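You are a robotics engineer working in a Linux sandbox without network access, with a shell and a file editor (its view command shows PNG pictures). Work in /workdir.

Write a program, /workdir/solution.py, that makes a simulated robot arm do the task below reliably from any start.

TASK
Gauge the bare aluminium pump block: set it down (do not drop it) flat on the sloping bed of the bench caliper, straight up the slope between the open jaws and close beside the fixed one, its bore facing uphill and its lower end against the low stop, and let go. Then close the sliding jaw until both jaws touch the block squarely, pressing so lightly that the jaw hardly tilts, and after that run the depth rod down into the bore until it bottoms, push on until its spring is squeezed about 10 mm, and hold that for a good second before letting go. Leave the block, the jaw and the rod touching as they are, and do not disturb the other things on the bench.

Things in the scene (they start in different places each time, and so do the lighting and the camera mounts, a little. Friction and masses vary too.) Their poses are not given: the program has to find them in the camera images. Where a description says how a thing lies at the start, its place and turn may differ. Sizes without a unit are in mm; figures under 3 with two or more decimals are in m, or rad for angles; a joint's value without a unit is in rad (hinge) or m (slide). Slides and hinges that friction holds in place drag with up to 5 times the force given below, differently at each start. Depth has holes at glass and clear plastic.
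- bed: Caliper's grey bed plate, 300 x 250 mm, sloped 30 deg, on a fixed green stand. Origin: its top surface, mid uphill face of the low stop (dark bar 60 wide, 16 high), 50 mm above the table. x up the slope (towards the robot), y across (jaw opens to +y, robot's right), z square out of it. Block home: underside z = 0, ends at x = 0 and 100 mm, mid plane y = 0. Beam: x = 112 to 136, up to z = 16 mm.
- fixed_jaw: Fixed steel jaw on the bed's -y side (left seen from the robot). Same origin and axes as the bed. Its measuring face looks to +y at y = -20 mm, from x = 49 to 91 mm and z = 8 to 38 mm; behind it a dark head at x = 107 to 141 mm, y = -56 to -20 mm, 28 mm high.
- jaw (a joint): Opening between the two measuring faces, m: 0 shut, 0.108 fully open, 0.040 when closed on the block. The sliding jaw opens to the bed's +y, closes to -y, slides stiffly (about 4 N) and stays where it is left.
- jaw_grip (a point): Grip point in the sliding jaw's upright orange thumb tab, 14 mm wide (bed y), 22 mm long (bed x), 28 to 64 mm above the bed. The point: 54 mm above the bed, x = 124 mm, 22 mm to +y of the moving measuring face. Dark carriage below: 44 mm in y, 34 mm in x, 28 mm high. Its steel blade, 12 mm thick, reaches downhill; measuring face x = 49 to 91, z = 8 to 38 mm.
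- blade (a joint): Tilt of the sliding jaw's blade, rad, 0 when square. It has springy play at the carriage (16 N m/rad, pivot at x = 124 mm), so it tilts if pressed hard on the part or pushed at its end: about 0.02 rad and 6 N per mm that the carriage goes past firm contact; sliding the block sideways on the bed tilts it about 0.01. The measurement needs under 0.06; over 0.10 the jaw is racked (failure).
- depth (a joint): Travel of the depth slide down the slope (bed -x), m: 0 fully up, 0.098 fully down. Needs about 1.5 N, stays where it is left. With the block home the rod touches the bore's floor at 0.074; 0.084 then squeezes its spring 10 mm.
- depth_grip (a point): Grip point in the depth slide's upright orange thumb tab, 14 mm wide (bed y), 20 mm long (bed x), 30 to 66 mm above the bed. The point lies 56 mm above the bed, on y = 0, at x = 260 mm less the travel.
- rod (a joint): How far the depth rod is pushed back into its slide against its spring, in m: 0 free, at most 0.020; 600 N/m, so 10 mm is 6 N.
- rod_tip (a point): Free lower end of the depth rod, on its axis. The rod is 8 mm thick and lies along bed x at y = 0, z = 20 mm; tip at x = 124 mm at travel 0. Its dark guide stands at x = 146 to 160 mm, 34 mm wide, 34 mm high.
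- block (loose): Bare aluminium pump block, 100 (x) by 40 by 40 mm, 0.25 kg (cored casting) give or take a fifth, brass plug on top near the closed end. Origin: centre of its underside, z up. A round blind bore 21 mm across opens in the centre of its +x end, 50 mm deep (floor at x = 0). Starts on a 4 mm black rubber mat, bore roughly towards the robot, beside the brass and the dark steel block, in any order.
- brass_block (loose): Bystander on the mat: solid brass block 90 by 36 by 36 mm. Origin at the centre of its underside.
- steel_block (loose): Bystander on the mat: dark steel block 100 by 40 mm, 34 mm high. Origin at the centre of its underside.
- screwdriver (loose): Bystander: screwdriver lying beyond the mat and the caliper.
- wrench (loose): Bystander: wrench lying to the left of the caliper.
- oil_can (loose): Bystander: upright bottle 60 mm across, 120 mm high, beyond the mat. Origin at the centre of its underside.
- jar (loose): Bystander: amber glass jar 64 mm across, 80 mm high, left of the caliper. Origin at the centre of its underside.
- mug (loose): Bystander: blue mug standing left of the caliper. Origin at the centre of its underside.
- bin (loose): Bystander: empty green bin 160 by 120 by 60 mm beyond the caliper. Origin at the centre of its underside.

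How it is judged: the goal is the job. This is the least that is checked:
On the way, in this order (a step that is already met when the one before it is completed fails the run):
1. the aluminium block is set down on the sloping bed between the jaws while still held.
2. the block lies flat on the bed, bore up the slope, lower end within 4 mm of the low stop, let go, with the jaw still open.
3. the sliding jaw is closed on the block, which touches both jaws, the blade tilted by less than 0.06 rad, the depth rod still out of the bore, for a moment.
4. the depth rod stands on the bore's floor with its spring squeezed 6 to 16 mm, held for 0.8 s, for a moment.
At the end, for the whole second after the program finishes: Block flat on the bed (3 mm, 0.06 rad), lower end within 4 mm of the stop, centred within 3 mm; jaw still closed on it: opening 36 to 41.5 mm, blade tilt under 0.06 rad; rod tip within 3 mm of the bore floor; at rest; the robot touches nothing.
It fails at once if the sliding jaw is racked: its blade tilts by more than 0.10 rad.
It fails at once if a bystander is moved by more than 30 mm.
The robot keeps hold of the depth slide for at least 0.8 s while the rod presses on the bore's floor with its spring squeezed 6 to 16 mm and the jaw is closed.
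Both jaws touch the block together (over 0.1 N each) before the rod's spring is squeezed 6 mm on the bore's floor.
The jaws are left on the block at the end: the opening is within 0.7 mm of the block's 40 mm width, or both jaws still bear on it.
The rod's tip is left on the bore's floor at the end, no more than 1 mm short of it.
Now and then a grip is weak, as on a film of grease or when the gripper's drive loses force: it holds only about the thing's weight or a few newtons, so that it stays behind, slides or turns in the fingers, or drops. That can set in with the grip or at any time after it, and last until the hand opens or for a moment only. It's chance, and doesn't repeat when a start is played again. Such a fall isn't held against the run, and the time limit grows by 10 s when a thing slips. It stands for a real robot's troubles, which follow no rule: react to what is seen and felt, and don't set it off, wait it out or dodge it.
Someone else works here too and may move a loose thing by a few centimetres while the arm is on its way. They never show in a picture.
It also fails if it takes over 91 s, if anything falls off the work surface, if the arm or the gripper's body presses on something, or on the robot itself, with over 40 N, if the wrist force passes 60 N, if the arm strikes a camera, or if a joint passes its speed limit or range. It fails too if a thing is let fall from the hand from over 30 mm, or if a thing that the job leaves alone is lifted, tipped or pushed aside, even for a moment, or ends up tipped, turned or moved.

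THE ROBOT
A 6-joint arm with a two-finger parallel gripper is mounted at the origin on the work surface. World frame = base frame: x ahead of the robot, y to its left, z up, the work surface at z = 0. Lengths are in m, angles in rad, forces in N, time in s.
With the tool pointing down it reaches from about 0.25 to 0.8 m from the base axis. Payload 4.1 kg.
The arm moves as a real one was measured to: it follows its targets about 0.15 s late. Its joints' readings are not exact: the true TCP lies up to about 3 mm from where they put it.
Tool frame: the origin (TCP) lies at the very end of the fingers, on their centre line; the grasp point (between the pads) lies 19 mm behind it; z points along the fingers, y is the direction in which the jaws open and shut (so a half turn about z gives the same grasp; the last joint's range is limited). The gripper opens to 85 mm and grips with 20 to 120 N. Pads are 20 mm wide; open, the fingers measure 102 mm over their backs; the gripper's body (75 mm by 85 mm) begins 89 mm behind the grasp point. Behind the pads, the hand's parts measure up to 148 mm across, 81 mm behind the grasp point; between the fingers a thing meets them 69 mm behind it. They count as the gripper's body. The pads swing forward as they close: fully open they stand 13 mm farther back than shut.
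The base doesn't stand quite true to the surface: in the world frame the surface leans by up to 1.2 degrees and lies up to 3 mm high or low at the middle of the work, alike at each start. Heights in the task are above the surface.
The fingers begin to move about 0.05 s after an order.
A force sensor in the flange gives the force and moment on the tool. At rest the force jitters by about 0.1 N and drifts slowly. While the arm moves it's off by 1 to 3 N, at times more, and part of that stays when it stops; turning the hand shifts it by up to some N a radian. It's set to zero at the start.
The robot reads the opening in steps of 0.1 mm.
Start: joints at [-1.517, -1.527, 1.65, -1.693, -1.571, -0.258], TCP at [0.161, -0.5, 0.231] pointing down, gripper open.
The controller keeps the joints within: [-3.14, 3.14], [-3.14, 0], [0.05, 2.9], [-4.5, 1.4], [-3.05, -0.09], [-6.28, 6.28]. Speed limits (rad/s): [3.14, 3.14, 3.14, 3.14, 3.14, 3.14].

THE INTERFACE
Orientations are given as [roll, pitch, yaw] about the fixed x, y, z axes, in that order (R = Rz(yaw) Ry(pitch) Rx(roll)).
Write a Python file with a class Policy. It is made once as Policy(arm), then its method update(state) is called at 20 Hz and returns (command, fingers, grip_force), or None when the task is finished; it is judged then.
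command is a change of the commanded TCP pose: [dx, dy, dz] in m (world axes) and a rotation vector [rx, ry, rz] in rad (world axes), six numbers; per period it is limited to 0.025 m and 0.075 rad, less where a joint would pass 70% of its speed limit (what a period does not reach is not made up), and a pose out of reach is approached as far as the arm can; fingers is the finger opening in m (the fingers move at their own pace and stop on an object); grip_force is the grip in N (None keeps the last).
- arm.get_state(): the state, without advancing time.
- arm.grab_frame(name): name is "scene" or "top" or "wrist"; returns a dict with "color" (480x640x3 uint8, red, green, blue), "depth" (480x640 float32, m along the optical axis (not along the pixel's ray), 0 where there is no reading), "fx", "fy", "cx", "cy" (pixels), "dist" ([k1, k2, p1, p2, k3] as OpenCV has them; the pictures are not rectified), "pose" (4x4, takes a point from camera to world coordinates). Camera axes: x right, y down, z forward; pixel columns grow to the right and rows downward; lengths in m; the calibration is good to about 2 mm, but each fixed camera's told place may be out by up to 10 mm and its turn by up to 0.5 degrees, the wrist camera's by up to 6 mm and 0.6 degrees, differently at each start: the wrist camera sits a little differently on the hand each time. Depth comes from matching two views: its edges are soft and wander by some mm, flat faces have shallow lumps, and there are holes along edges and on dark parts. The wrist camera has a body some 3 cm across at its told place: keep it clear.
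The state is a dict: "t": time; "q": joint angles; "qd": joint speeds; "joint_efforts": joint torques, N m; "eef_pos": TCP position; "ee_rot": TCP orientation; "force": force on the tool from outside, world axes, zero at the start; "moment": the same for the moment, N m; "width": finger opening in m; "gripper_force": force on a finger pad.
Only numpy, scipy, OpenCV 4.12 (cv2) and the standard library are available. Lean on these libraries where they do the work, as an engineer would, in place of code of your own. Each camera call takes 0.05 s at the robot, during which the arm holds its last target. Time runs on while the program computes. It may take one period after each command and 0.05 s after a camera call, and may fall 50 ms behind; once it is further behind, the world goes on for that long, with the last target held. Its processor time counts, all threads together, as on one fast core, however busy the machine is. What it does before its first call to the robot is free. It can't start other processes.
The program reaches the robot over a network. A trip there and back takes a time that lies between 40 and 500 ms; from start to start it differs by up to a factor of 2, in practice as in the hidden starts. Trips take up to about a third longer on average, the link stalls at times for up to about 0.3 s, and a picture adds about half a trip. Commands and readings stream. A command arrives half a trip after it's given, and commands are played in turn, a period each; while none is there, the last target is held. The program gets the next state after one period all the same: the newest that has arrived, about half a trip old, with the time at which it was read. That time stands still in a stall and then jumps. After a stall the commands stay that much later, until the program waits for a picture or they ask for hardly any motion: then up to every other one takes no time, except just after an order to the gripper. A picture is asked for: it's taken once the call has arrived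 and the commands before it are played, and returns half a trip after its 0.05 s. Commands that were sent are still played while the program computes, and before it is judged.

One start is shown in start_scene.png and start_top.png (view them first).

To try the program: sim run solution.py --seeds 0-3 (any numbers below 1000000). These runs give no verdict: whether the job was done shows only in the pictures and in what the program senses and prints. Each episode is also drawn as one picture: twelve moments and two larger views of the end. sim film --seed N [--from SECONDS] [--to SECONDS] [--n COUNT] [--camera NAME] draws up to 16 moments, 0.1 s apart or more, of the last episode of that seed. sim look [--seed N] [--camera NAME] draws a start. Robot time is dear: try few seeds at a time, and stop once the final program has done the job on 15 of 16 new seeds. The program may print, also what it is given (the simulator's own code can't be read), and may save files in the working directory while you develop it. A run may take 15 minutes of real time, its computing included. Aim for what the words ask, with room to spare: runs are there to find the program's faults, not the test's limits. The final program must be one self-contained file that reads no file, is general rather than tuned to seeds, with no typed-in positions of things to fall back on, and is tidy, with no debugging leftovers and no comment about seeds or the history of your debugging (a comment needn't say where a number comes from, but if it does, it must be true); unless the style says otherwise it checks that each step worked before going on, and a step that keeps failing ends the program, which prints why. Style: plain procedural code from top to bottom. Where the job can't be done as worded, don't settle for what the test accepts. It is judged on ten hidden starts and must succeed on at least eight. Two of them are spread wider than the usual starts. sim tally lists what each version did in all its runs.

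View /workdir/start_scene.png

View /workdir/start_top.png

```bash
cd /workdir; ls -la; sim --help; sim run --help; sim film --help; sim look --help; nproc; python3 -c "import numpy, scipy, cv2; print(numpy.__version__, scipy.__version__, cv2.__version__)"; python3 -c "import matplotlib"
```

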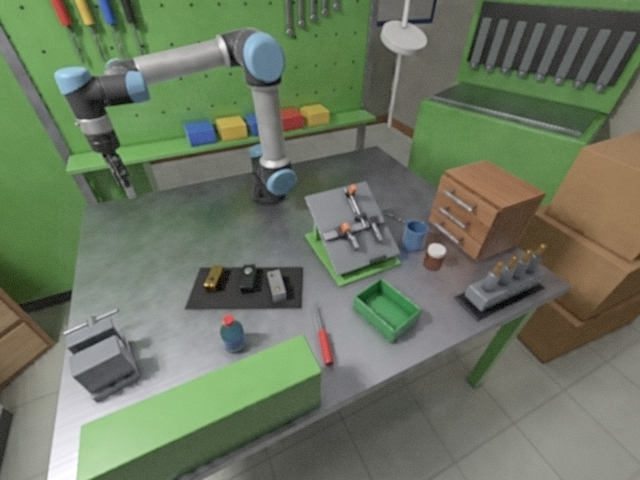

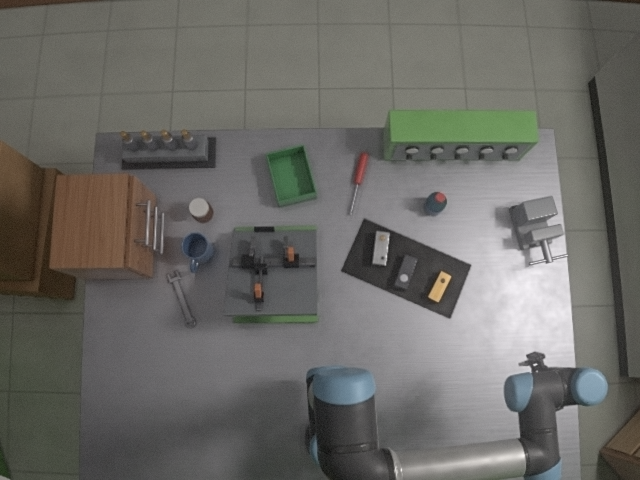

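```text
total 836
drwxr-xr-x  3 agent agent   4096 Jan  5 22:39 .
drwxr-xr-x 23 root  root    4096 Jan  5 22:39 ..
drwxr-xr-x  2 agent agent   4096 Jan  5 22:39 pics
-rw-r--r--  1 agent agent 447970 Jan  1  1970 start_scene.png
-rw-r--r--  1 agent agent 389402 Jan  1  1970 start_top.png
usage: sim [-h] {run,look,film,tally} ...

positional arguments:
  {run,look,film,tally}

options:
  -h, --help            show this help message and exit
usage: sim run [-h] [--seeds SEEDS] [--film] program

positional arguments:
  program

options:
  -h, --help     show this help message and exit
  --seeds SEEDS
  --film
usage: sim film [-h] [--seed SEED] [--from START] [--to STOP] [--n N]
                [--camera CAMERA]

options:
  -h, --help       show this help message and exit
  --seed SEED
  --from START
  --to STOP
  --n N
  --camera CAMERA
usage: sim look [-h] [--seed SEED] [--camera CAMERA]

options:
  -h, --help       show this help message and exit
  --seed SEED
  --camera CAMERA
4
2.3.5 1.16.1 4.12.0
Traceback (most recent call last):
  File "<string>", line 1, in <module>
    import matplotlib
ModuleNotFoundError: No module named 'matplotlib'
```

```bash
cd /workdir; ls -la . pics; sim tally; mkdir -p data; cat > probe0.py <<'E'
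import numpy as np, pickle, time, os
class Policy:
    def __init__(s, arm):
        s.arm=arm
    def update(s, st):
        d={'st':st}
        for n in ('scene','top','wrist'):
            d[n]=s.arm.grab_frame(n)
            print(n,{k:v for k,v in d[n].items() if k not in('color','depth')}, s.arm.get_state()['t'])
        print(st)
        k=len([f for f in os.listdir('data') if f.startswith('p0_')])
        pickle.dump(d,open('data/p0_%d.pkl'%int(abs(d['top']['pose'][0,3])*1e6),'wb'))
        return None
E
sim run probe0.py --seeds 0-5; ls data pics
```

```text
.:
total 836
drwxr-xr-x  3 agent agent   4096 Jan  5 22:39 .
drwxr-xr-x 23 root  root    4096 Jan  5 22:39 ..
drwxr-xr-x  2 agent agent   4096 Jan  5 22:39 pics
-rw-r--r--  1 agent agent 447970 Jan  1  1970 start_scene.png
-rw-r--r--  1 agent agent 389402 Jan  1  1970 start_top.png

pics:
total 8
drwxr-xr-x 2 agent agent 4096 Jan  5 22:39 .
drwxr-xr-x 3 agent agent 4096 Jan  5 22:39 ..
no runs yet
seed 0: ran (1.8 s)
  peaks (forces smoothed over 0.04 s; joint_speed as a share of its limit): {'wrist_N': 0.04, 'joint_speed': 0.0}
  printed:
    scene {'fx': 319.3408093065212, 'fy': 319.3408093065212, 'cx': 323.59065170604373, 'cy': 239.77263595655182, 'dist': array([0.01162903, 0.        , 0.        , 0.        , 0.        ]), 'pose': array([[ 0.45143174,  0.60907926, -0.65209803,  1.19478935],
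           [ 0.89215861, -0.29482545,  0.34224401, -0.32633299],
           [ 0.01619864, -0.73627468, -0.67648887,  0.84150155],
           [ 0.        ,  0.        ,  0.        ,  1.        ]])} 0.125
    top {'fx': 563.0765766852402, 'fy': 563.0765766852402, 'cx': 322.3901163514441, 'cy': 242.91034599367586, 'dist': array([-0.13442054,  0.        ,  0.        ,  0.        ,  0.        ]), 'pose': array([[-1.01092763e-02, -9.81538939e-01,  1.90995064e-01,
             2.52531966e-01],
           [-9.99923921e-01,  1.12729858e-02,  5.00728841e-03,
            -2.26892747e-04],
           [-7.06793319e-03, -1.90929913e-01, -9.81578225e-01,
             1.65251253e+00],
           [ 0.00000000e+00,  0.00000000e+00,  0.00000000e+00,
             1.00000000e+00]])} 0.2667
    wrist {'fx': 369.18547294003844, 'fy': 369.18547294003844, 'cx': 312.93826606644893, 'cy': 237.51291493327304, 'dist': array([-0.0471548,  0.       ,  0.       ,  0.       ,  0.       ]), 'pose': array([[-0.9518585 , -0.29712651, -0.07537398,  0.17860215],
           [-0.30653577,  0.92351486,  0.23055613, -0.56997191],
           [ 0.00110465,  0.24256164, -0.97013537,  0.41982622],
           [ 0.        ,  0.        ,  0.        ,  1.        ]])} 0.4667
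    {'t': 0.0, 'q': array([-1.517112, -1.527108,  1.649616, -1.6932  , -1.5708  , -0.25812 ]), 'qd': array([ 0.00058151, -0.00019069, -0.00107688, -0.00018922, -0.000883  ,
           -0.00011757]), 'joint_efforts': array([-3.25175180e-01, -2.45766917e+01, -2.29736533e+01, -2.57017589e+00,
           -1.87081956e-02,  1.71852800e-02]), 'eef_pos': array([ 0.16104244, -0.49967006,  0.23115494]), 'ee_rot': array([-3.14156957e+00,  1.01808248e-04, -1.25899200e+00]), 'force': array([0., 0., 0.]), 'moment': array([-4.26964389e-05, -6.00752536e-04,  3.63401457e-04]), 'gripper_force': 0.0, 'width': 0.085412}
seed 1: ran (1.78 s)
  peaks (forces smoothed over 0.04 s; joint_speed as a share of its limit): {'wrist_N': 0.04, 'joint_speed': 0.0}
  printed:
    scene {'fx': 319.3408093065212, 'fy': 319.3408093065212, 'cx': 323.59065170604373, 'cy': 239.77263595655182, 'dist': array([0.01162903, 0.        , 0.        , 0.        , 0.        ]), 'pose': array([[ 0.47634085,  0.58072477, -0.66019553,  1.20011054],
           [ 0.87905449, -0.29827372,  0.37188168, -0.34853355],
           [ 0.01904192, -0.75749028, -0.65256868,  0.80073823],
           [ 0.        ,  0.        ,  0.        ,  1.        ]])} 0.125
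    top {'fx': 563.0765766852402, 'fy': 563.0765766852402, 'cx': 322.3901163514441, 'cy': 242.91034599367586, 'dist': array([-0.13442054,  0.        ,  0.        ,  0.        ,  0.        ]), 'pose': array([[-0.01993279, -0.98034405,  0.19628606,  0.22901356],
           [-0.99969277,  0.02243576,  0.01053618,  0.01140023],
           [-0.01473291, -0.19601574, -0.98049007,  1.67091103],
           [ 0.        ,  0.        ,  0.        ,  1.        ]])} 0.2833
    wrist {'fx': 369.18547294003844, 'fy': 369.18547294003844, 'cx': 312.93826606644893, 'cy': 237.51291493327304, 'dist': array([-0.0471548,  0.       ,  0.       ,  0.       ,  0.       ]), 'pose': array([[-0.9518585 , -0.29712651, -0.07537398,  0.17860125],
           [-0.30653577,  0.92351486,  0.23055613, -0.56997209],
           [ 0.00110465,  0.24256164, -0.97013537,  0.41982893],
           [ 0.        ,  0.        ,  0.        ,  1.        ]])} 0.4417
    {'t': 0.0, 'q': array([-1.5171  , -1.527096,  1.649604, -1.693212, -1.5708  , -0.258096]), 'qd': array([-0.00012226,  0.00030542, -0.00092678,  0.00019198,  0.00107536,
            0.00077043]), 'joint_efforts': array([ -0.31587638, -24.63292152, -22.95243018,  -2.56380779,
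             0.02867644,   0.03996481]), 'eef_pos': array([ 0.16104891, -0.49967692,  0.23115592]), 'ee_rot': array([-3.14157264e+00,  9.02062690e-05, -1.25900400e+00]), 'force': array([0., 0., 0.]), 'moment': array([0.00696306, 0.00464177, 0.00262376]), 'gripper_force': 0.0, 'width': 0.085412}
seed 2: ran (1.82 s)
  peaks (forces smoothed over 0.04 s; joint_speed as a share of its limit): {'wrist_N': 0.04, 'joint_speed': 0.0}
  printed:
    scene {'fx': 319.3408093065212, 'fy': 319.3408093065212, 'cx': 323.59065170604373, 'cy': 239.77263595655182, 'dist': array([0.01162903, 0.        , 0.        , 0.        , 0.        ]), 'pose': array([[ 0.44253749,  0.60334989, -0.66342255,  1.21239869],
           [ 0.89673645, -0.3018108 ,  0.3236881 , -0.31542554],
           [-0.00493091, -0.7381593 , -0.67460843,  0.82263134],
           [ 0.        ,  0.        ,  0.        ,  1.        ]])} 0.2167
    top {'fx': 563.0765766852402, 'fy': 563.0765766852402, 'cx': 322.3901163514441, 'cy': 242.91034599367586, 'dist': array([-0.13442054,  0.        ,  0.        ,  0.        ,  0.        ]), 'pose': array([[ 0.01115303, -0.98057958,  0.19580425,  0.24367731],
           [-0.99985134, -0.01351127, -0.01071229,  0.0258769 ],
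           [ 0.01314982, -0.19565567, -0.98058449,  1.68250717],
           [ 0.        ,  0.        ,  0.        ,  1.        ]])} 0.3333
    wrist {'fx': 369.18547294003844, 'fy': 369.18547294003844, 'cx': 312.93826606644893, 'cy': 237.51291493327304, 'dist': array([-0.0471548,  0.       ,  0.       ,  0.       ,  0.       ]), 'pose': array([[-0.95185856, -0.29712632, -0.075374  ,  0.17859793],
           [-0.30653559,  0.9235149 ,  0.23055621, -0.56996996],
           [ 0.00110469,  0.24256171, -0.97013535,  0.41983266],
           [ 0.        ,  0.        ,  0.        ,  1.        ]])} 0.4917
    {'t': 0.0, 'q': array([-1.517088, -1.527096,  1.649604, -1.6932  , -1.570812, -0.258084]), 'qd': array([-0.00024917, -0.00032999,  0.00058945,  0.00060153,  0.00058224,
           -0.00086589]), 'joint_efforts': array([-3.25021136e-01, -2.46707198e+01, -2.29753290e+01, -2.57103072e+00,
           -1.48172813e-02, -3.08552924e-02]), 'eef_pos': array([ 0.16105101, -0.49967148,  0.23115472]), 'ee_rot': array([-3.14158118e+00,  1.04871820e-04, -1.25900400e+00]), 'force': array([0., 0., 0.]), 'moment': array([-0.00010689,  0.00101158,  0.00076283]), 'gripper_force': 0.0, 'width': 0.085412}
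seed 3: ran (1.88 s)
  peaks (forces smoothed over 0.04 s; joint_speed as a share of its limit): {'wrist_N': 0.04, 'joint_speed': 0.0}
  printed:
    scene {'fx': 319.3408093065212, 'fy': 319.3408093065212, 'cx': 323.59065170604373, 'cy': 239.77263595655182, 'dist': array([0.01162903, 0.        , 0.        , 0.        , 0.        ]), 'pose': array([[ 0.4484011 ,  0.60589546, -0.65713555,  1.21349946],
           [ 0.89381819, -0.29979695,  0.33348288, -0.33136793],
           [ 0.00504853, -0.7368938 , -0.67598967,  0.82500964],
           [ 0.        ,  0.        ,  0.        ,  1.        ]])} 0.15
    top {'fx': 563.0765766852402, 'fy': 563.0765766852402, 'cx': 322.3901163514441, 'cy': 242.91034599367586, 'dist': array([-0.13442054,  0.        ,  0.        ,  0.        ,  0.        ]), 'pose': array([[ 0.02332272, -0.98489246,  0.17158934,  0.25731361],
           [-0.99969567, -0.0215957 ,  0.01192489,  0.01014304],
           [-0.00803915, -0.17181524, -0.98509639,  1.68036531],
           [ 0.        ,  0.        ,  0.        ,  1.        ]])} 0.325
    wrist {'fx': 369.18547294003844, 'fy': 369.18547294003844, 'cx': 312.93826606644893, 'cy': 237.51291493327304, 'dist': array([-0.0471548,  0.       ,  0.       ,  0.       ,  0.       ]), 'pose': array([[-0.95185857, -0.29712627, -0.07537396,  0.17860071],
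           [-0.30653554,  0.92351493,  0.23055614, -0.56997095],
           [ 0.00110469,  0.24256164, -0.97013537,  0.41982776],
           [ 0.        ,  0.        ,  0.        ,  1.        ]])} 0.5417
    {'t': 0.0, 'q': array([-1.517088, -1.527096,  1.649592, -1.6932  , -1.570776, -0.258096]), 'qd': array([-4.16769030e-04,  6.34501895e-04,  5.36467399e-05,  8.04112953e-04,
           -2.35465761e-04, -6.26894927e-04]), 'joint_efforts': array([-3.60910735e-01, -2.47342247e+01, -2.29849895e+01, -2.52292296e+00,
            5.41759400e-03, -6.11629131e-03]), 'eef_pos': array([ 0.16106233, -0.49967516,  0.23116058]), 'ee_rot': array([-3.14154943e+00,  8.40805070e-05, -1.25899200e+00]), 'force': array([0., 0., 0.]), 'moment': array([-0.00548163,  0.00085857,  0.00417879]), 'gripper_force': 0.0, 'width': 0.085412}
seed 4: ran (1.73 s)
  peaks (forces smoothed over 0.04 s; joint_speed as a share of its limit): {'wrist_N': 0.04, 'joint_speed': 0.0}
  printed:
    scene {'fx': 319.3408093065212, 'fy': 319.3408093065212, 'cx': 323.59065170604373, 'cy': 239.77263595655182, 'dist': array([0.01162903, 0.        , 0.        , 0.        , 0.        ]), 'pose': array([[ 4.44784067e-01,  5.85084364e-01, -6.78117557e-01,
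             1.20970672e+00],
           [ 8.95637191e-01, -2.91467903e-01,  3.35976908e-01,
            -3.07615636e-01],
           [-1.07466607e-03, -7.56784480e-01, -6.53663596e-01,
             8.28651656e-01],
           [ 0.00000000e+00,  0.00000000e+00,  0.00000000e+00,
             1.00000000e+00]])} 0.125
    top {'fx': 563.0765766852402, 'fy': 563.0765766852402, 'cx': 322.3901163514441, 'cy': 242.91034599367586, 'dist': array([-0.13442054,  0.        ,  0.        ,  0.        ,  0.        ]), 'pose': array([[ 1.05750445e-02, -9.79917096e-01,  1.99124717e-01,
             2.32388749e-01],
           [-9.99756091e-01, -6.50006692e-03,  2.11070653e-02,
            -1.50259834e-03],
           [-1.93888502e-02, -1.99299357e-01, -9.79746824e-01,
             1.67016958e+00],
           [ 0.00000000e+00,  0.00000000e+00,  0.00000000e+00,
             1.00000000e+00]])} 0.2667
    wrist {'fx': 369.18547294003844, 'fy': 369.18547294003844, 'cx': 312.93826606644893, 'cy': 237.51291493327304, 'dist': array([-0.0471548,  0.       ,  0.       ,  0.       ,  0.       ]), 'pose': array([[-0.95185851, -0.29712647, -0.075374  ,  0.17860202],
           [-0.30653573,  0.92351485,  0.2305562 , -0.56997306],
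           [ 0.00110466,  0.24256171, -0.97013535,  0.41982901],
           [ 0.        ,  0.        ,  0.        ,  1.        ]])} 0.4083
    {'t': 0.0, 'q': array([-1.5171  , -1.527096,  1.649604, -1.693188, -1.570788, -0.258096]), 'qd': array([-3.86305953e-05,  3.67007331e-04, -3.47199781e-04, -2.19931288e-04,
           -5.04138623e-04,  1.24518545e-04]), 'joint_efforts': array([-3.32499349e-01, -2.47039905e+01, -2.29851815e+01, -2.55402592e+00,
           -5.31659018e-02, -2.34321783e-02]), 'eef_pos': array([ 0.16105221, -0.49966932,  0.23115352]), 'ee_rot': array([-3.14155491e+00,  1.10348453e-04, -1.25900400e+00]), 'force': array([0., 0., 0.]), 'moment': array([ 0.0009724 , -0.00181871,  0.00851067]), 'gripper_force': 0.0, 'width': 0.085412}
seed 5: ran (2.0 s)
  peaks (forces smoothed over 0.04 s; joint_speed as a share of its limit): {'wrist_N': 0.04, 'joint_speed': 0.0}
  printed:
    scene {'fx': 319.3408093065212, 'fy': 319.3408093065212, 'cx': 323.59065170604373, 'cy': 239.77263595655182, 'dist': array([0.01162903, 0.        , 0.        , 0.        , 0.        ]), 'pose': array([[ 0.45115705,  0.60554837, -0.6555673 ,  1.20327446],
           [ 0.89215387, -0.28727491,  0.34861813, -0.33662196],
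           [ 0.0227771 , -0.74214843, -0.66984842,  0.82722325],
           [ 0.        ,  0.        ,  0.        ,  1.        ]])} 0.1167
    top {'fx': 563.0765766852402, 'fy': 563.0765766852402, 'cx': 322.3901163514441, 'cy': 242.91034599367586, 'dist': array([-0.13442054,  0.        ,  0.        ,  0.        ,  0.        ]), 'pose': array([[-0.01873959, -0.98195885,  0.18816388,  0.24296244],
           [-0.999817  ,  0.01768068, -0.00730461,  0.02141848],
           [ 0.00384596, -0.18826633, -0.98211048,  1.6603016 ],
           [ 0.        ,  0.        ,  0.        ,  1.        ]])} 0.4833
    wrist {'fx': 369.18547294003844, 'fy': 369.18547294003844, 'cx': 312.93826606644893, 'cy': 237.51291493327304, 'dist': array([-0.0471548,  0.       ,  0.       ,  0.       ,  0.       ]), 'pose': array([[-0.95185856, -0.29712631, -0.075374  ,  0.17859848],
           [-0.30653558,  0.92351493,  0.23055608, -0.56996968],
           [ 0.00110474,  0.24256159, -0.97013538,  0.4198309 ],
           [ 0.        ,  0.        ,  0.        ,  1.        ]])} 0.6583
    {'t': 0.0, 'q': array([-1.517088, -1.527108,  1.649604, -1.693212, -1.570788, -0.25812 ]), 'qd': array([ 0.00034914,  0.00120008, -0.00055389, -0.000674  ,  0.00027924,
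           -0.00013357]), 'joint_efforts': array([-3.28257844e-01, -2.47825816e+01, -2.30281313e+01, -2.53426190e+00,
           -6.46748234e-02,  1.99965994e-02]), 'eef_pos': array([ 0.16105856, -0.49967397,  0.23116201]), 'ee_rot': array([-3.14156410e+00,  7.55401702e-05, -1.25896800e+00]), 'force': array([0., 0., 0.]), 'moment': array([-0.00819059, -0.00288072, -0.00069877]), 'gripper_force': 0.0, 'width': 0.085412}
6 run
data:
p0_229013.pkl
p0_232388.pkl
p0_242962.pkl
p0_243677.pkl
p0_252531.pkl
p0_257313.pkl

pics:
```

```bash
cd /workdir; cd data; mv p0_252531.pkl s0.pkl; mv p0_229013.pkl s1.pkl; mv p0_243677.pkl s2.pkl; mv p0_257313.pkl s3.pkl; mv p0_232388.pkl s4.pkl; mv p0_242962.pkl s5.pkl; cd ..; sim tally; cat > v0.py <<'E'
import pickle,cv2,numpy as np
from scipy.spatial.transform import Rotation as Ro
def cloud(f):
    K=np.array([[f['fx'],0,f['cx']],[0,f['fy'],f['cy']],[0,0,1]])
    u,v=np.meshgrid(np.arange(640.),np.arange(480.))
    n=cv2.undistortPoints(np.stack([u,v],-1).reshape(-1,1,2),K,f['dist']).reshape(480,640,2)
    P=np.dstack([n,np.ones((480,640))])*f['depth'][...,None]
    return P@f['pose'][:3,:3].T+f['pose'][:3,3]
if __name__=='__main__':
  rows=[];hs=[]
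  for i in range(6):
    d=pickle.load(open(f'data/s{i}.pkl','rb'))
    f=d['top'];P=cloud(f)
    h=cv2.applyColorMap(np.clip((P[...,2]+.02)/.25*255,0,255).astype('u1'),cv2.COLORMAP_TURBO);h[f['depth']==0]=0
    c=lambda a:cv2.resize(a[140:370,150:520],None,fx=2,fy=2,interpolation=cv2.INTER_CUBIC)
    rows.append(c(f['color'][...,::-1]));hs.append(c(h))
  g=lambda r:np.vstack([np.hstack(r[i:i+2]) for i in (0,2,4)])
  cv2.imwrite('pics/a.png',g(rows));cv2.imwrite('pics/b.png',g(hs))
  cv2.imwrite('pics/c.png',d['wrist']['color'][...,::-1])
  st=d['st'];T=np.eye(4);T[:3,:3]=Ro.from_euler('xyz',st['ee_rot']).as_matrix();T[:3,3]=st['eef_pos']
  print((np.linalg.inv(T)@d['wrist']['pose']).round(4))
E
python3 v0.py; sim look --seed 0 --camera scene; sim look --seed 0
```

View /workdir/pics/a.png

View /workdir/pics/b.png

View /workdir/pics/c.png

```text
version 1, probe0.py: 6 runs, on seeds 0-5; peak wrist force 0 N, highest fall 0 mm, largest shift of a thing to be left alone 0 mm
The program as it stands hasn't run.
[[-3.000e-04 -9.702e-01 -2.425e-01  7.230e-02]
 [ 1.000e+00 -5.000e-04  1.000e-03  4.900e-03]
 [-1.100e-03 -2.425e-01  9.702e-01 -1.887e-01]
 [ 0.000e+00  0.000e+00  0.000e+00  1.000e+00]]
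picture: /workdir/pics/look_1.png
picture: /workdir/pics/look_2.png
```

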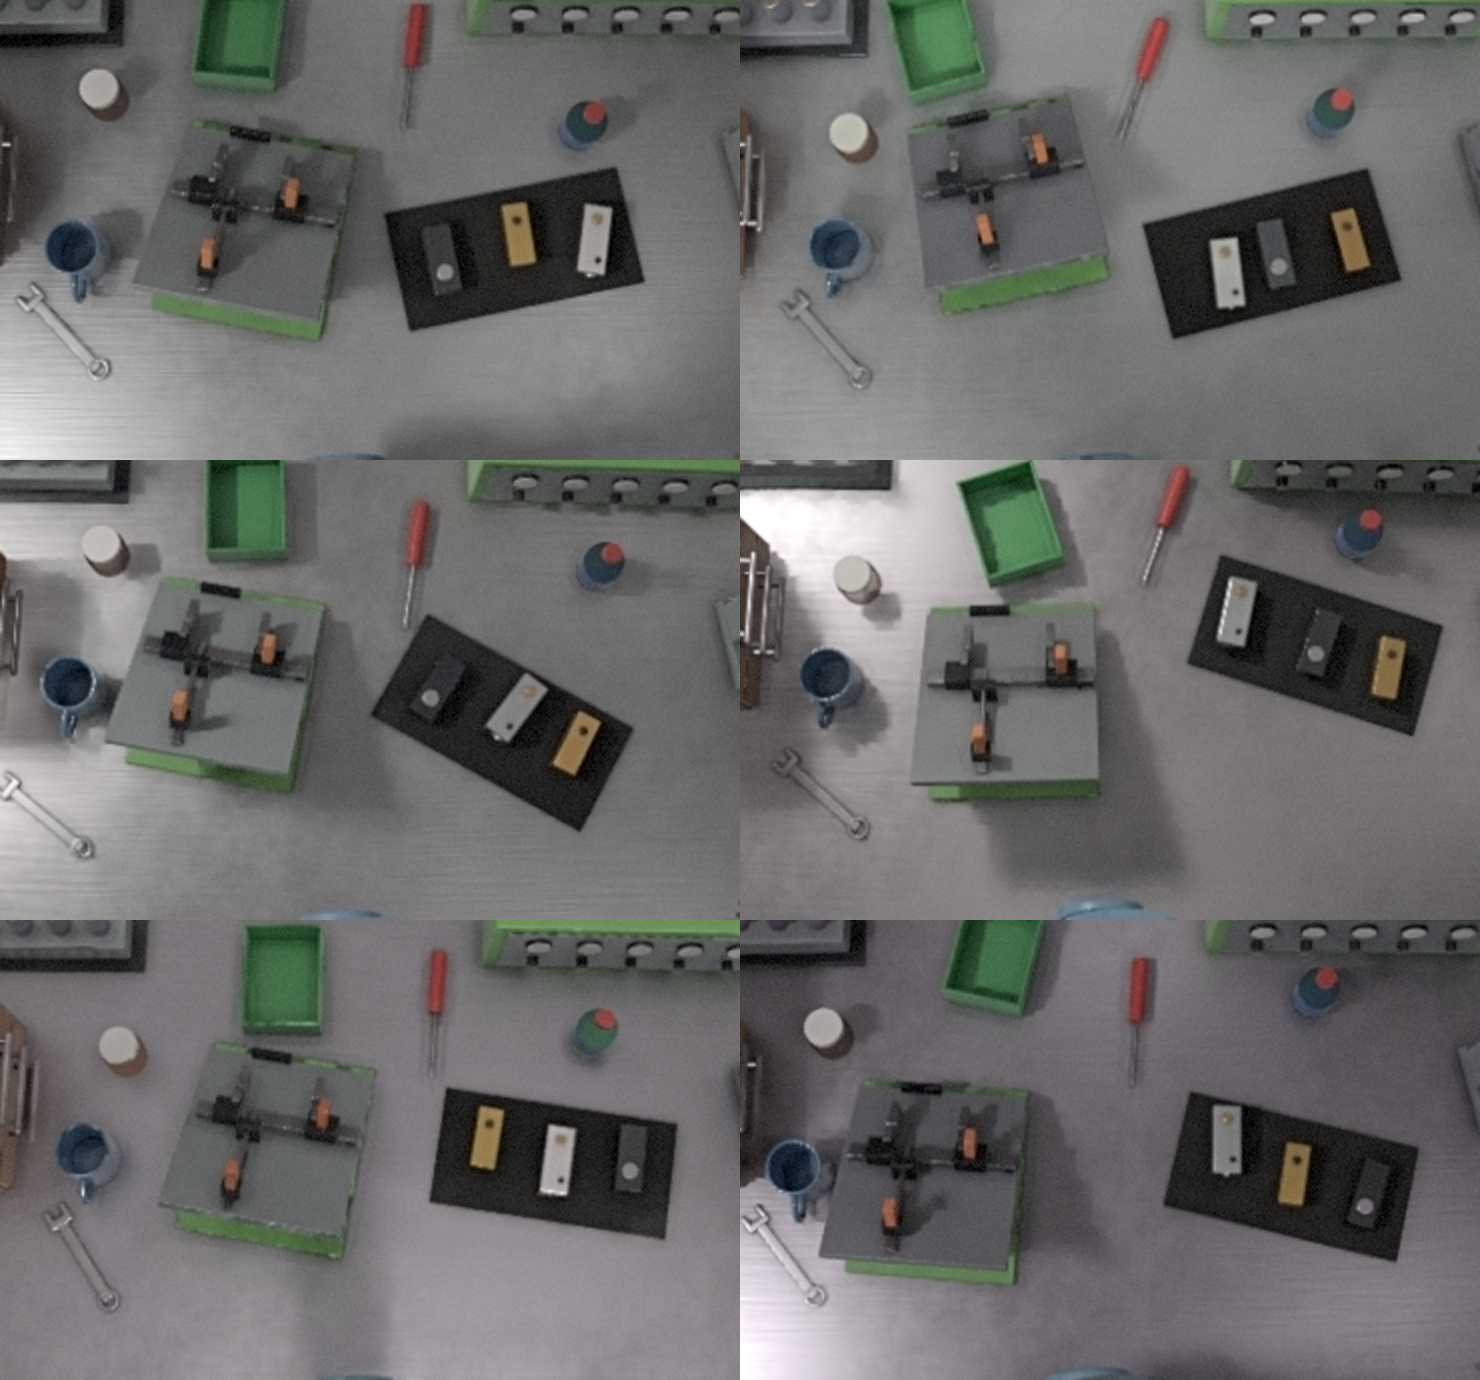

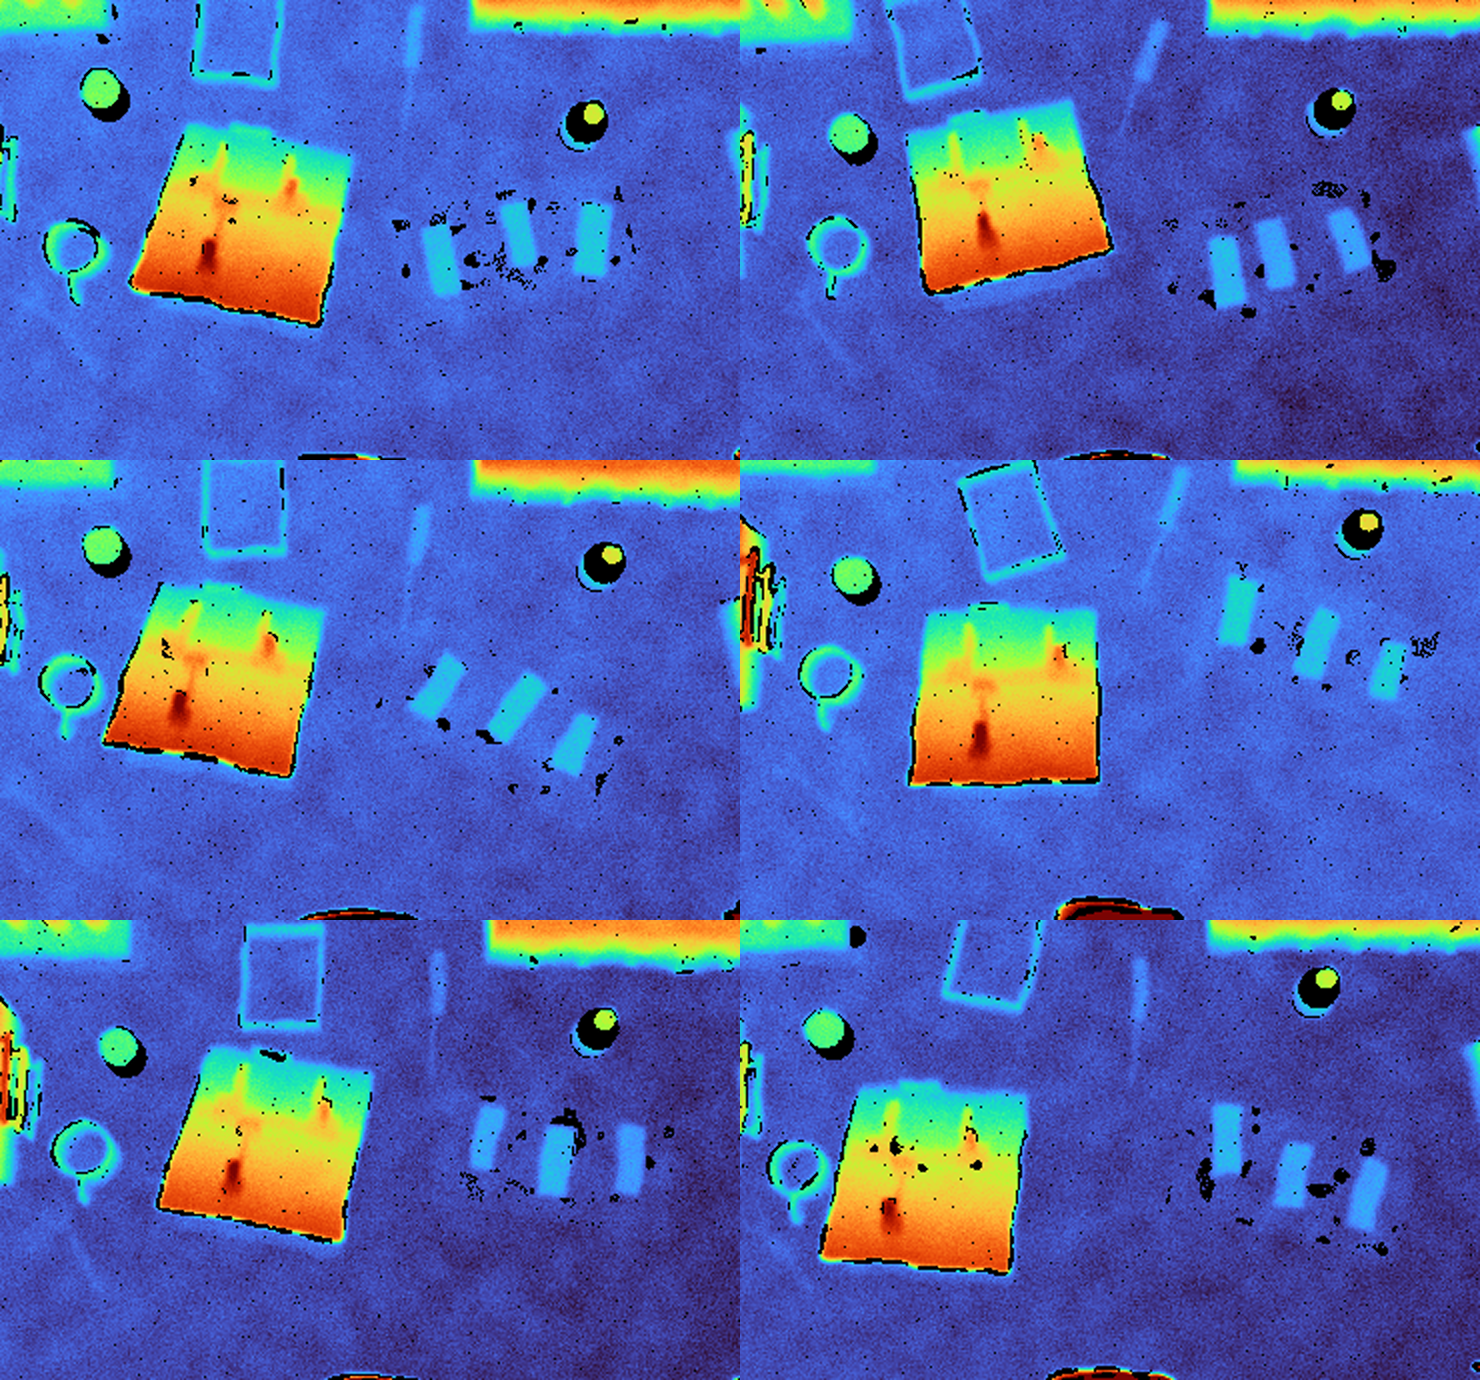

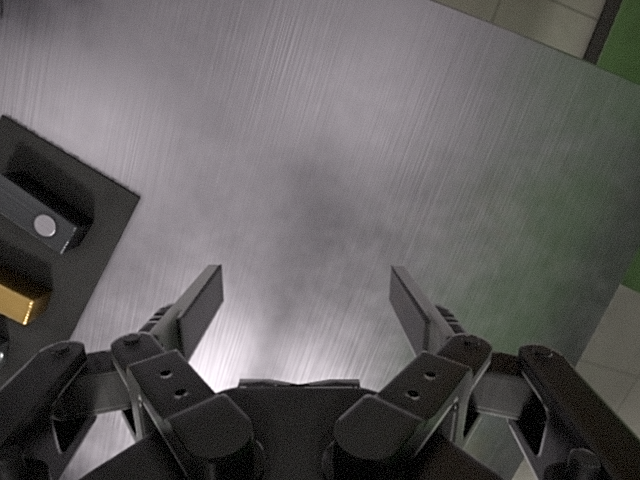

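```bash
cd /workdir; cat > v1.py <<'E'
from v0 import *
ims=[]
for i in range(6):
    d=pickle.load(open(f'data/s{i}.pkl','rb'))
    f=d['top'];P=cloud(f);ok=f['depth']>0
    m=ok&(abs(P[...,2])<.03)&(P[...,0]>.25)&(P[...,0]<.85)&(abs(P[...,1])<.5)
    Q=P[m]
    for t in (.02,.008,.005,.005):
        c=np.linalg.lstsq(np.c_[Q[:,:2],np.ones(len(Q))],Q[:,2],rcond=None)[0]; r=Q[:,2]-Q[:,:2]@c[:2]-c[2]; Q=Q[abs(r)<t]
    H=P[...,2]-P[...,:2]@c[:2]-c[2]
    print(i,'table',c.round(4),r.std().round(4))
    hsv=cv2.cvtColor(f['color'],cv2.COLOR_RGB2HSV)
    o=(hsv[...,0]>4)&(hsv[...,0]<18)&(hsv[...,1]>110)&(hsv[...,2]>70)&(H>.08)&ok
    n,l,s,_=cv2.connectedComponentsWithStats(o.astype('u1'))
    for k in range(1,n):
        if 15<s[k,4]<400 and abs(np.median(P[l==k],0)[1])<.5: print('  or',s[k,4],np.median(P[l==k],0).round(3),np.median(hsv[l==k],0))
    o=(H>.022)&(H<.06)&ok&(P[...,0]>.25)&(P[...,0]<.85)&(abs(P[...,1])<.5)
    n,l,s,_=cv2.connectedComponentsWithStats(cv2.morphologyEx(o.astype('u1'),cv2.MORPH_OPEN,np.ones((3,3))))
    for k in range(1,n):
        if 300<s[k,4]<900: print('  bl',s[k,4],np.median(P[l==k],0).round(3),np.median(H[l==k]).round(4),np.median(hsv[l==k],0),np.round(cv2.minAreaRect((P[l==k][:,:2]*1000).astype('f4'))[1]))
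    ims.append(cv2.resize(d['wrist']['color'][230:400,140:480,::-1],None,fx=2.3,fy=2.3,interpolation=cv2.INTER_CUBIC))
cv2.imwrite('pics/a.png',np.vstack([np.hstack(ims[i:i+2]) for i in (0,2,4)]))
D=d['wrist']['depth'];h=cv2.applyColorMap(np.clip(D/.5*255,0,255).astype('u1'),cv2.COLORMAP_TURBO);h[D==0]=0
cv2.imwrite('pics/b.png',h);print(D[D>0].min())
E
python3 v1.py
```

View /workdir/pics/a.png

View /workdir/pics/b.png

View /workdir/pics/look_2.png

```text
0 table [0.0094 0.0082 0.0039] 0.0027
  or 54 [0.559 0.079 0.164] [ 11.  122.  140.5]
  or 56 [0.469 0.183 0.23 ] [ 11. 123. 144.]
  bl 308 [0.763 0.193 0.051] 0.0381 [ 63.  68. 102.] [147.  79.]
  bl 375 [0.668 0.162 0.062] 0.0508 [70. 10. 82.] [164.  42.]
  bl 374 [ 0.524 -0.243  0.044] 0.0369 [ 19. 112. 144.] [94. 38.]
  bl 547 [ 0.513 -0.35   0.046] 0.0399 [ 15.  10. 155.] [ 49. 109.]
  bl 468 [ 0.484 -0.129  0.043] 0.0362 [105.   4.  59.] [103.  41.]
1 table [ 0.0063  0.0139 -0.0038] 0.0027
  or 56 [0.615 0.089 0.152] [ 10.  122.  160.5]
  or 56 [0.493 0.159 0.216] [ 10.  121.5 169. ]
  bl 488 [0.69  0.177 0.051] 0.0486 [90. 13. 94.] [ 49. 262.]
  bl 384 [ 0.498 -0.361  0.031] 0.0364 [ 17. 116. 135.] [92. 43.]
  bl 442 [ 0.48  -0.25   0.032] 0.0358 [105.  10.  76.] [102.  43.]
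  bl 500 [ 0.452 -0.175  0.039] 0.042 [ 40.   8. 159.] [105.  46.]
2 table [0.0138 0.0089 0.0005] 0.0027
  or 41 [0.569 0.115 0.173] [ 11. 121. 137.]
  or 42 [0.478 0.225 0.231] [ 10.  122.  138.5]
  bl 483 [0.668 0.166 0.06 ] 0.0489 [ 75.  14. 113.] [253.  41.]
  bl 417 [ 0.539 -0.131  0.043] 0.0359 [120.  14.  51.] [ 42. 102.]
  bl 489 [ 0.514 -0.245  0.047] 0.0415 [  0.   2. 129.] [ 45. 112.]
  bl 408 [ 0.455 -0.332  0.043] 0.0386 [ 18. 116. 143.] [46. 93.]
3 table [0.0095 0.0017 0.005 ] 0.0027
  or 34 [0.529 0.062 0.168] [ 10.  119.  101.5]
  or 30 [0.411 0.163 0.235] [ 10. 124. 102.]
  bl 482 [ 0.631 -0.194  0.052] 0.0411 [ 30.   4. 135.] [ 45. 107.]
  bl 359 [0.613 0.083 0.059] 0.0485 [ 60.   7. 114.] [134.  37.]
  bl 441 [ 0.586 -0.313  0.044] 0.0339 [110.   8.  56.] [ 44. 107.]
  bl 338 [ 0.541 -0.419  0.048] 0.0385 [ 19.  117.5 130. ] [42. 88.]
4 table [ 0.0072  0.0103 -0.0054] 0.0027
  or 56 [0.554 0.063 0.153] [  9.  121.5 125.5]
  or 34 [0.462 0.177 0.228] [  9.  119.5 125. ]
  bl 469 [0.656 0.121 0.05 ] 0.0495 [68. 15. 99.] [251.  42.]
  bl 349 [ 0.554 -0.175  0.033] 0.0367 [ 19. 115. 151.] [38. 96.]
  bl 503 [ 0.515 -0.276  0.038] 0.0425 [  4.   9. 168.] [ 45. 107.]
  bl 380 [ 0.52  -0.39   0.028] 0.0338 [90.  6. 62.] [ 40. 101.]
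5 table [ 0.0093  0.0082 -0.0062] 0.0027
  or 57 [0.508 0.167 0.154] [  8. 125. 134.]
  or 58 [0.41  0.263 0.216] [  8.  129.5 143. ]
  bl 346 [0.754 0.179 0.042] 0.0393 [ 65.  70. 101.] [146.  88.]
  bl 532 [0.602 0.223 0.051] 0.0497 [105.  12.  81.] [249.  41.]
  bl 466 [ 0.532 -0.198  0.038] 0.0407 [ 90.   2. 123.] [ 41. 106.]
  bl 419 [ 0.477 -0.294  0.032] 0.0365 [ 19. 116. 127.] [44. 95.]
  bl 435 [ 0.445 -0.404  0.03 ] 0.0351 [120.  11.  46.] [ 41. 106.]
0.056806814
```

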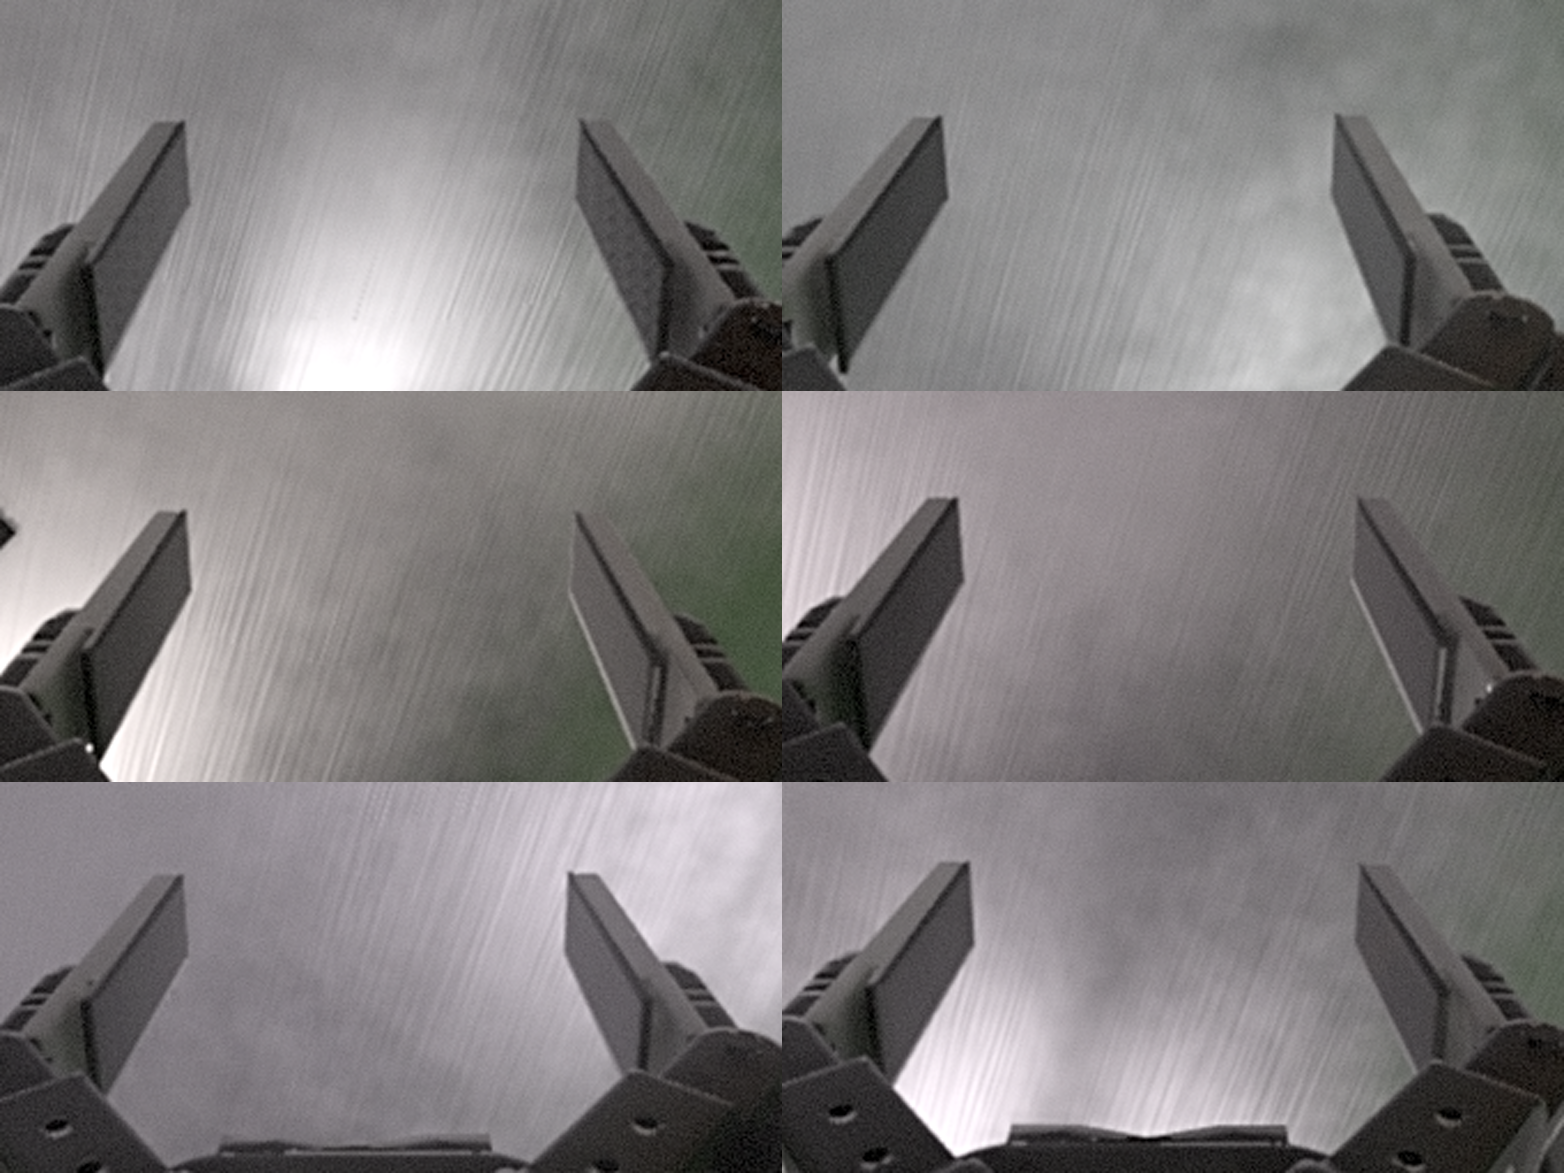

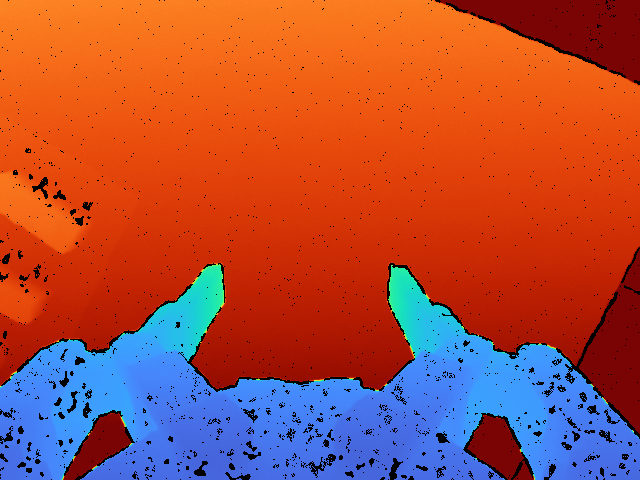

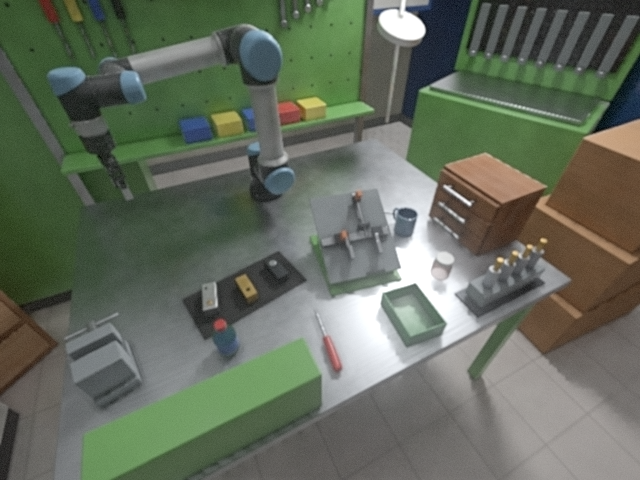

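```bash
cd /workdir; cat > probe1.py <<'E'
import numpy as np, cv2, pickle
from types import SimpleNamespace
from scipy.spatial.transform import Rotation
DT=.05
robot=SimpleNamespace()
def cloud(f):
    K=np.array([[f['fx'],0,f['cx']],[0,f['fy'],f['cy']],[0,0,1]])
    u,v=np.meshgrid(np.arange(640.),np.arange(480.))
    n=cv2.undistortPoints(np.stack([u,v],-1).reshape(-1,1,2),K,f['dist']).reshape(480,640,2)
    P=np.dstack([n,np.ones((480,640))])*f['depth'][...,None]
    return P@f['pose'][:3,:3].T+f['pose'][:3,3]
def step(p,R):
    c=np.r_[p-robot.p,Rotation.from_matrix(R@robot.R.T).as_rotvec()]
    robot.p,robot.R=p,R
    robot.log.append((robot.st,p,R))
    yield c,robot.w,40
def move(p,R,v=.3,w=.9):
    p0,R0=robot.p,robot.R
    rv=Rotation.from_matrix(R@R0.T).as_rotvec()
    n=int(max(1.57*np.linalg.norm(p-p0)/v,1.57*np.linalg.norm(rv)/w,.6)/DT)+1
    for i in range(1,n+1):
        s=(1-np.cos(np.pi*i/n))/2
        yield from step(p0+s*(p-p0),Rotation.from_rotvec(rv*s).as_matrix()@R0)
def wait(t):
    for i in range(round(t/DT)): yield from step(robot.p,robot.R)
def job():
    out={}
    def snap(k,n='wrist'):
        out[k]=robot.arm.grab_frame(n); out[k]['st']=robot.arm.get_state(); return out[k]
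    snap('start')
    f=snap('top','top');P=cloud(f);ok=(f['depth']>0)&(P[...,0]>.25)&(P[...,0]<.85)&(abs(P[...,1])<.5)
    Q=P[ok&(abs(P[...,2])<.03)][::5]
    for t in (.02,.008,.005,.005):
        c=np.linalg.lstsq(np.c_[Q[:,:2],np.ones(len(Q))],Q[:,2],rcond=None)[0]; r=Q[:,2]-Q[:,:2]@c[:2]-c[2]; Q=Q[abs(r)<t]
    H=P[...,2]-P[...,:2]@c[:2]-c[2]
    hsv=cv2.cvtColor(f['color'],cv2.COLOR_RGB2HSV)
    o=(hsv[...,0]>4)&(hsv[...,0]<18)&(hsv[...,1]>95)&(hsv[...,2]>70)&(H>.12)&ok
    n,l,s,_=cv2.connectedComponentsWithStats(o.astype('u1'))
    tabs=sorted([np.median(P[l==k],0) for k in range(1,n) if 25<s[k,4]<200],key=lambda p:p[2]);print(tabs)
    Q=P[ok&(np.linalg.norm(P[...,:2]-(tabs[0]+tabs[1])[:2]/2,axis=2)<.1)&(H>.05)]
    for t in (.02,.012,.008,.005,.005):
        c=np.linalg.lstsq(np.c_[Q[:,:2],np.ones(len(Q))],Q[:,2],rcond=None)[0]; r=Q[:,2]-Q[:,:2]@c[:2]-c[2]; Q=Q[abs(r)<t]
    z=np.r_[-c[:2],1];z/=np.linalg.norm(z);y=np.cross(z,[0,0,1]);y/=np.linalg.norm(y);B=np.c_[np.cross(y,z),y,z]
    O=tabs[1]-B@[.26,0,.06];print(B,O,B.T@(tabs[0]-O))
    out['bed']=(B,O)
    o=(H>.022)&(H<.06)&ok
    n,l,s,_=cv2.connectedComponentsWithStats(cv2.morphologyEx(o.astype('u1'),cv2.MORPH_OPEN,np.ones((3,3))))
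    best=None
    for k in range(1,n):
        if 300<s[k,4]<900:
            r=cv2.minAreaRect((P[l==k][:,:2]*1000).astype('f4'));h=np.median(hsv[l==k],0)
            if 85<max(r[1])<120 and min(r[1])<55 and h[1]<50 and (best is None or h[2]>best[0]): best=(h[2],P[l==k])
    Q=best[1];cb=Q.mean(0);a=np.linalg.svd(Q[:,:2]-cb[:2],full_matrices=False)[2][0];a*=np.sign(a[0])
    Rg=Rotation.from_euler('xyz',[np.pi,0,np.arctan2(a[1],a[0])]).as_matrix()
    Rb=B@np.diag([-1,1,-1])
    yield from move(np.r_[cb[:2],.16],Rg);yield from wait(.6);snap('b1')
    yield from move(np.r_[cb[:2]+a*.018,.07],Rg);yield from wait(.6);snap('b2')
    robot.w=.058;yield from wait(.8);snap('b3')
    robot.w=.04;yield from wait(.8);snap('b4')
    robot.w=.085
    yield from move(np.r_[cb[:2],.3],Rg)
    for k,p in dict(A=(.2,.02,.12),B=(.12,.04,.11),C=(.032,0,.09)).items():
        yield from move(O+B@p,Rb);yield from wait(.6);snap(k);print(k,robot.st['q'].round(2),robot.st['force'].round(2),(robot.st['eef_pos']-robot.p).round(4))
    snap('scene','scene')
    out['log']=robot.log
    pickle.dump(out,open('data/q_%d.pkl'%int(f['pose'][0,3]*1e6),'wb'))
class Policy:
    def __init__(s,arm):
        robot.arm=arm;st=arm.get_state();robot.p=st['eef_pos'];robot.R=Rotation.from_euler('xyz',st['ee_rot']).as_matrix();robot.w=.085;robot.log=[]
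        s.g=job()
    def update(s,st):
        robot.st=st
        return next(s.g,None)
E
sim run probe1.py --seeds 1-3; ls data pics
```

```text
seed 1: ran (15.07 s, 0.09 s of it while the program computed)
  peaks (forces smoothed over 0.04 s; joint_speed as a share of its limit): {'wrist_N': 1.16, 'joint_speed': 0.55}
  printed:
    [array([0.61511539, 0.08863357, 0.15022536]), array([0.49408848, 0.15933717, 0.21336621])]
    [[-0.86922297  0.15986839  0.46786058]
     [-0.14077184 -0.98713834  0.07577066]
     [ 0.47395645  0.          0.88054829]] [0.69201482 0.19139161 0.03730464] [0.13482769 0.08914261 0.05566789]
    A [ 0.06 -0.93  0.79 -0.94 -1.62 -0.09] [ 2.43  5.74 -2.35] [-0. -0. -0.]
    B [ 0.04 -0.71  0.53 -0.9  -1.63 -0.11] [ 2.07  5.92 -2.34] [-0.  0. -0.]
    C [ 0.09 -0.38  0.05 -0.75 -1.6  -0.06] [ 2.25  6.21 -1.86] [-0.0112 -0.0039 -0.0021]
seed 2: ran (15.32 s, 0.09 s of it while the program computed)
  peaks (forces smoothed over 0.04 s; joint_speed as a share of its limit): {'wrist_N': 1.99, 'joint_speed': 0.3}
  printed:
    [array([0.56910374, 0.11522343, 0.16675934]), array([0.47826191, 0.22577159, 0.22610483])]
    [[-0.85597501 -0.23353945  0.46126577]
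     [ 0.20558902 -0.97234733 -0.11078732]
     [ 0.47438375  0.          0.88031816]] [0.67313947 0.17896568 0.04994596] [0.13136165 0.08627606 0.06190665]
    A [ 0.03 -1.03  0.92 -0.98 -1.45  0.23] [ 0.34  0.94 -0.7 ] [ 0. -0.  0.]
    B [-0.02 -0.88  0.79 -1.   -1.47  0.19] [ 0.02  1.5  -0.74] [-0.  0. -0.]
    C [ 0.01 -0.58  0.41 -0.92 -1.46  0.22] [-0.53  1.24 -0.37] [-0. -0.  0.]
seed 3: ran (16.12 s, 0.09 s of it while the program computed)
  peaks (forces smoothed over 0.04 s; joint_speed as a share of its limit): {'wrist_N': 1.16, 'joint_speed': 0.21}
  printed:
    [array([0.52927204, 0.06265194, 0.16602648]), array([0.41229245, 0.16183904, 0.23202667])]
    [[-0.88518663  0.02163523  0.46473277]
     [-0.0191557  -0.99976593  0.01005695]
     [ 0.46484158  0.          0.88539387]] [0.614557   0.1662161  0.05804423] [0.12767159 0.10169476 0.05493057]
    A [ 0.02 -1.19  1.13 -1.04 -1.57 -0.  ] [-1.57 -0.64 -0.16] [-0. -0. -0.]
    B [-0.01 -1.02  1.01 -1.07 -1.58 -0.03] [-2.18 -0.08 -0.12] [-0.  0.  0.]
    C [ 0.05 -0.79  0.78 -1.07 -1.56  0.02] [-2.14  0.34  0.28] [-0. -0.  0.]
seed 1 drawn, picture: /workdir/pics/film_9_1.png
seed 2 drawn, picture: /workdir/pics/film_9_2.png
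seed 3 drawn, picture: /workdir/pics/film_9_3.png
3 run
data:
q_229013.pkl
q_243677.pkl
q_257313.pkl
s0.pkl
s1.pkl
s2.pkl
s3.pkl
s4.pkl
s5.pkl

pics:
a.png
b.png
c.png
film_9_1.png
film_9_2.png
film_9_3.png
look_1.png
look_2.png
```

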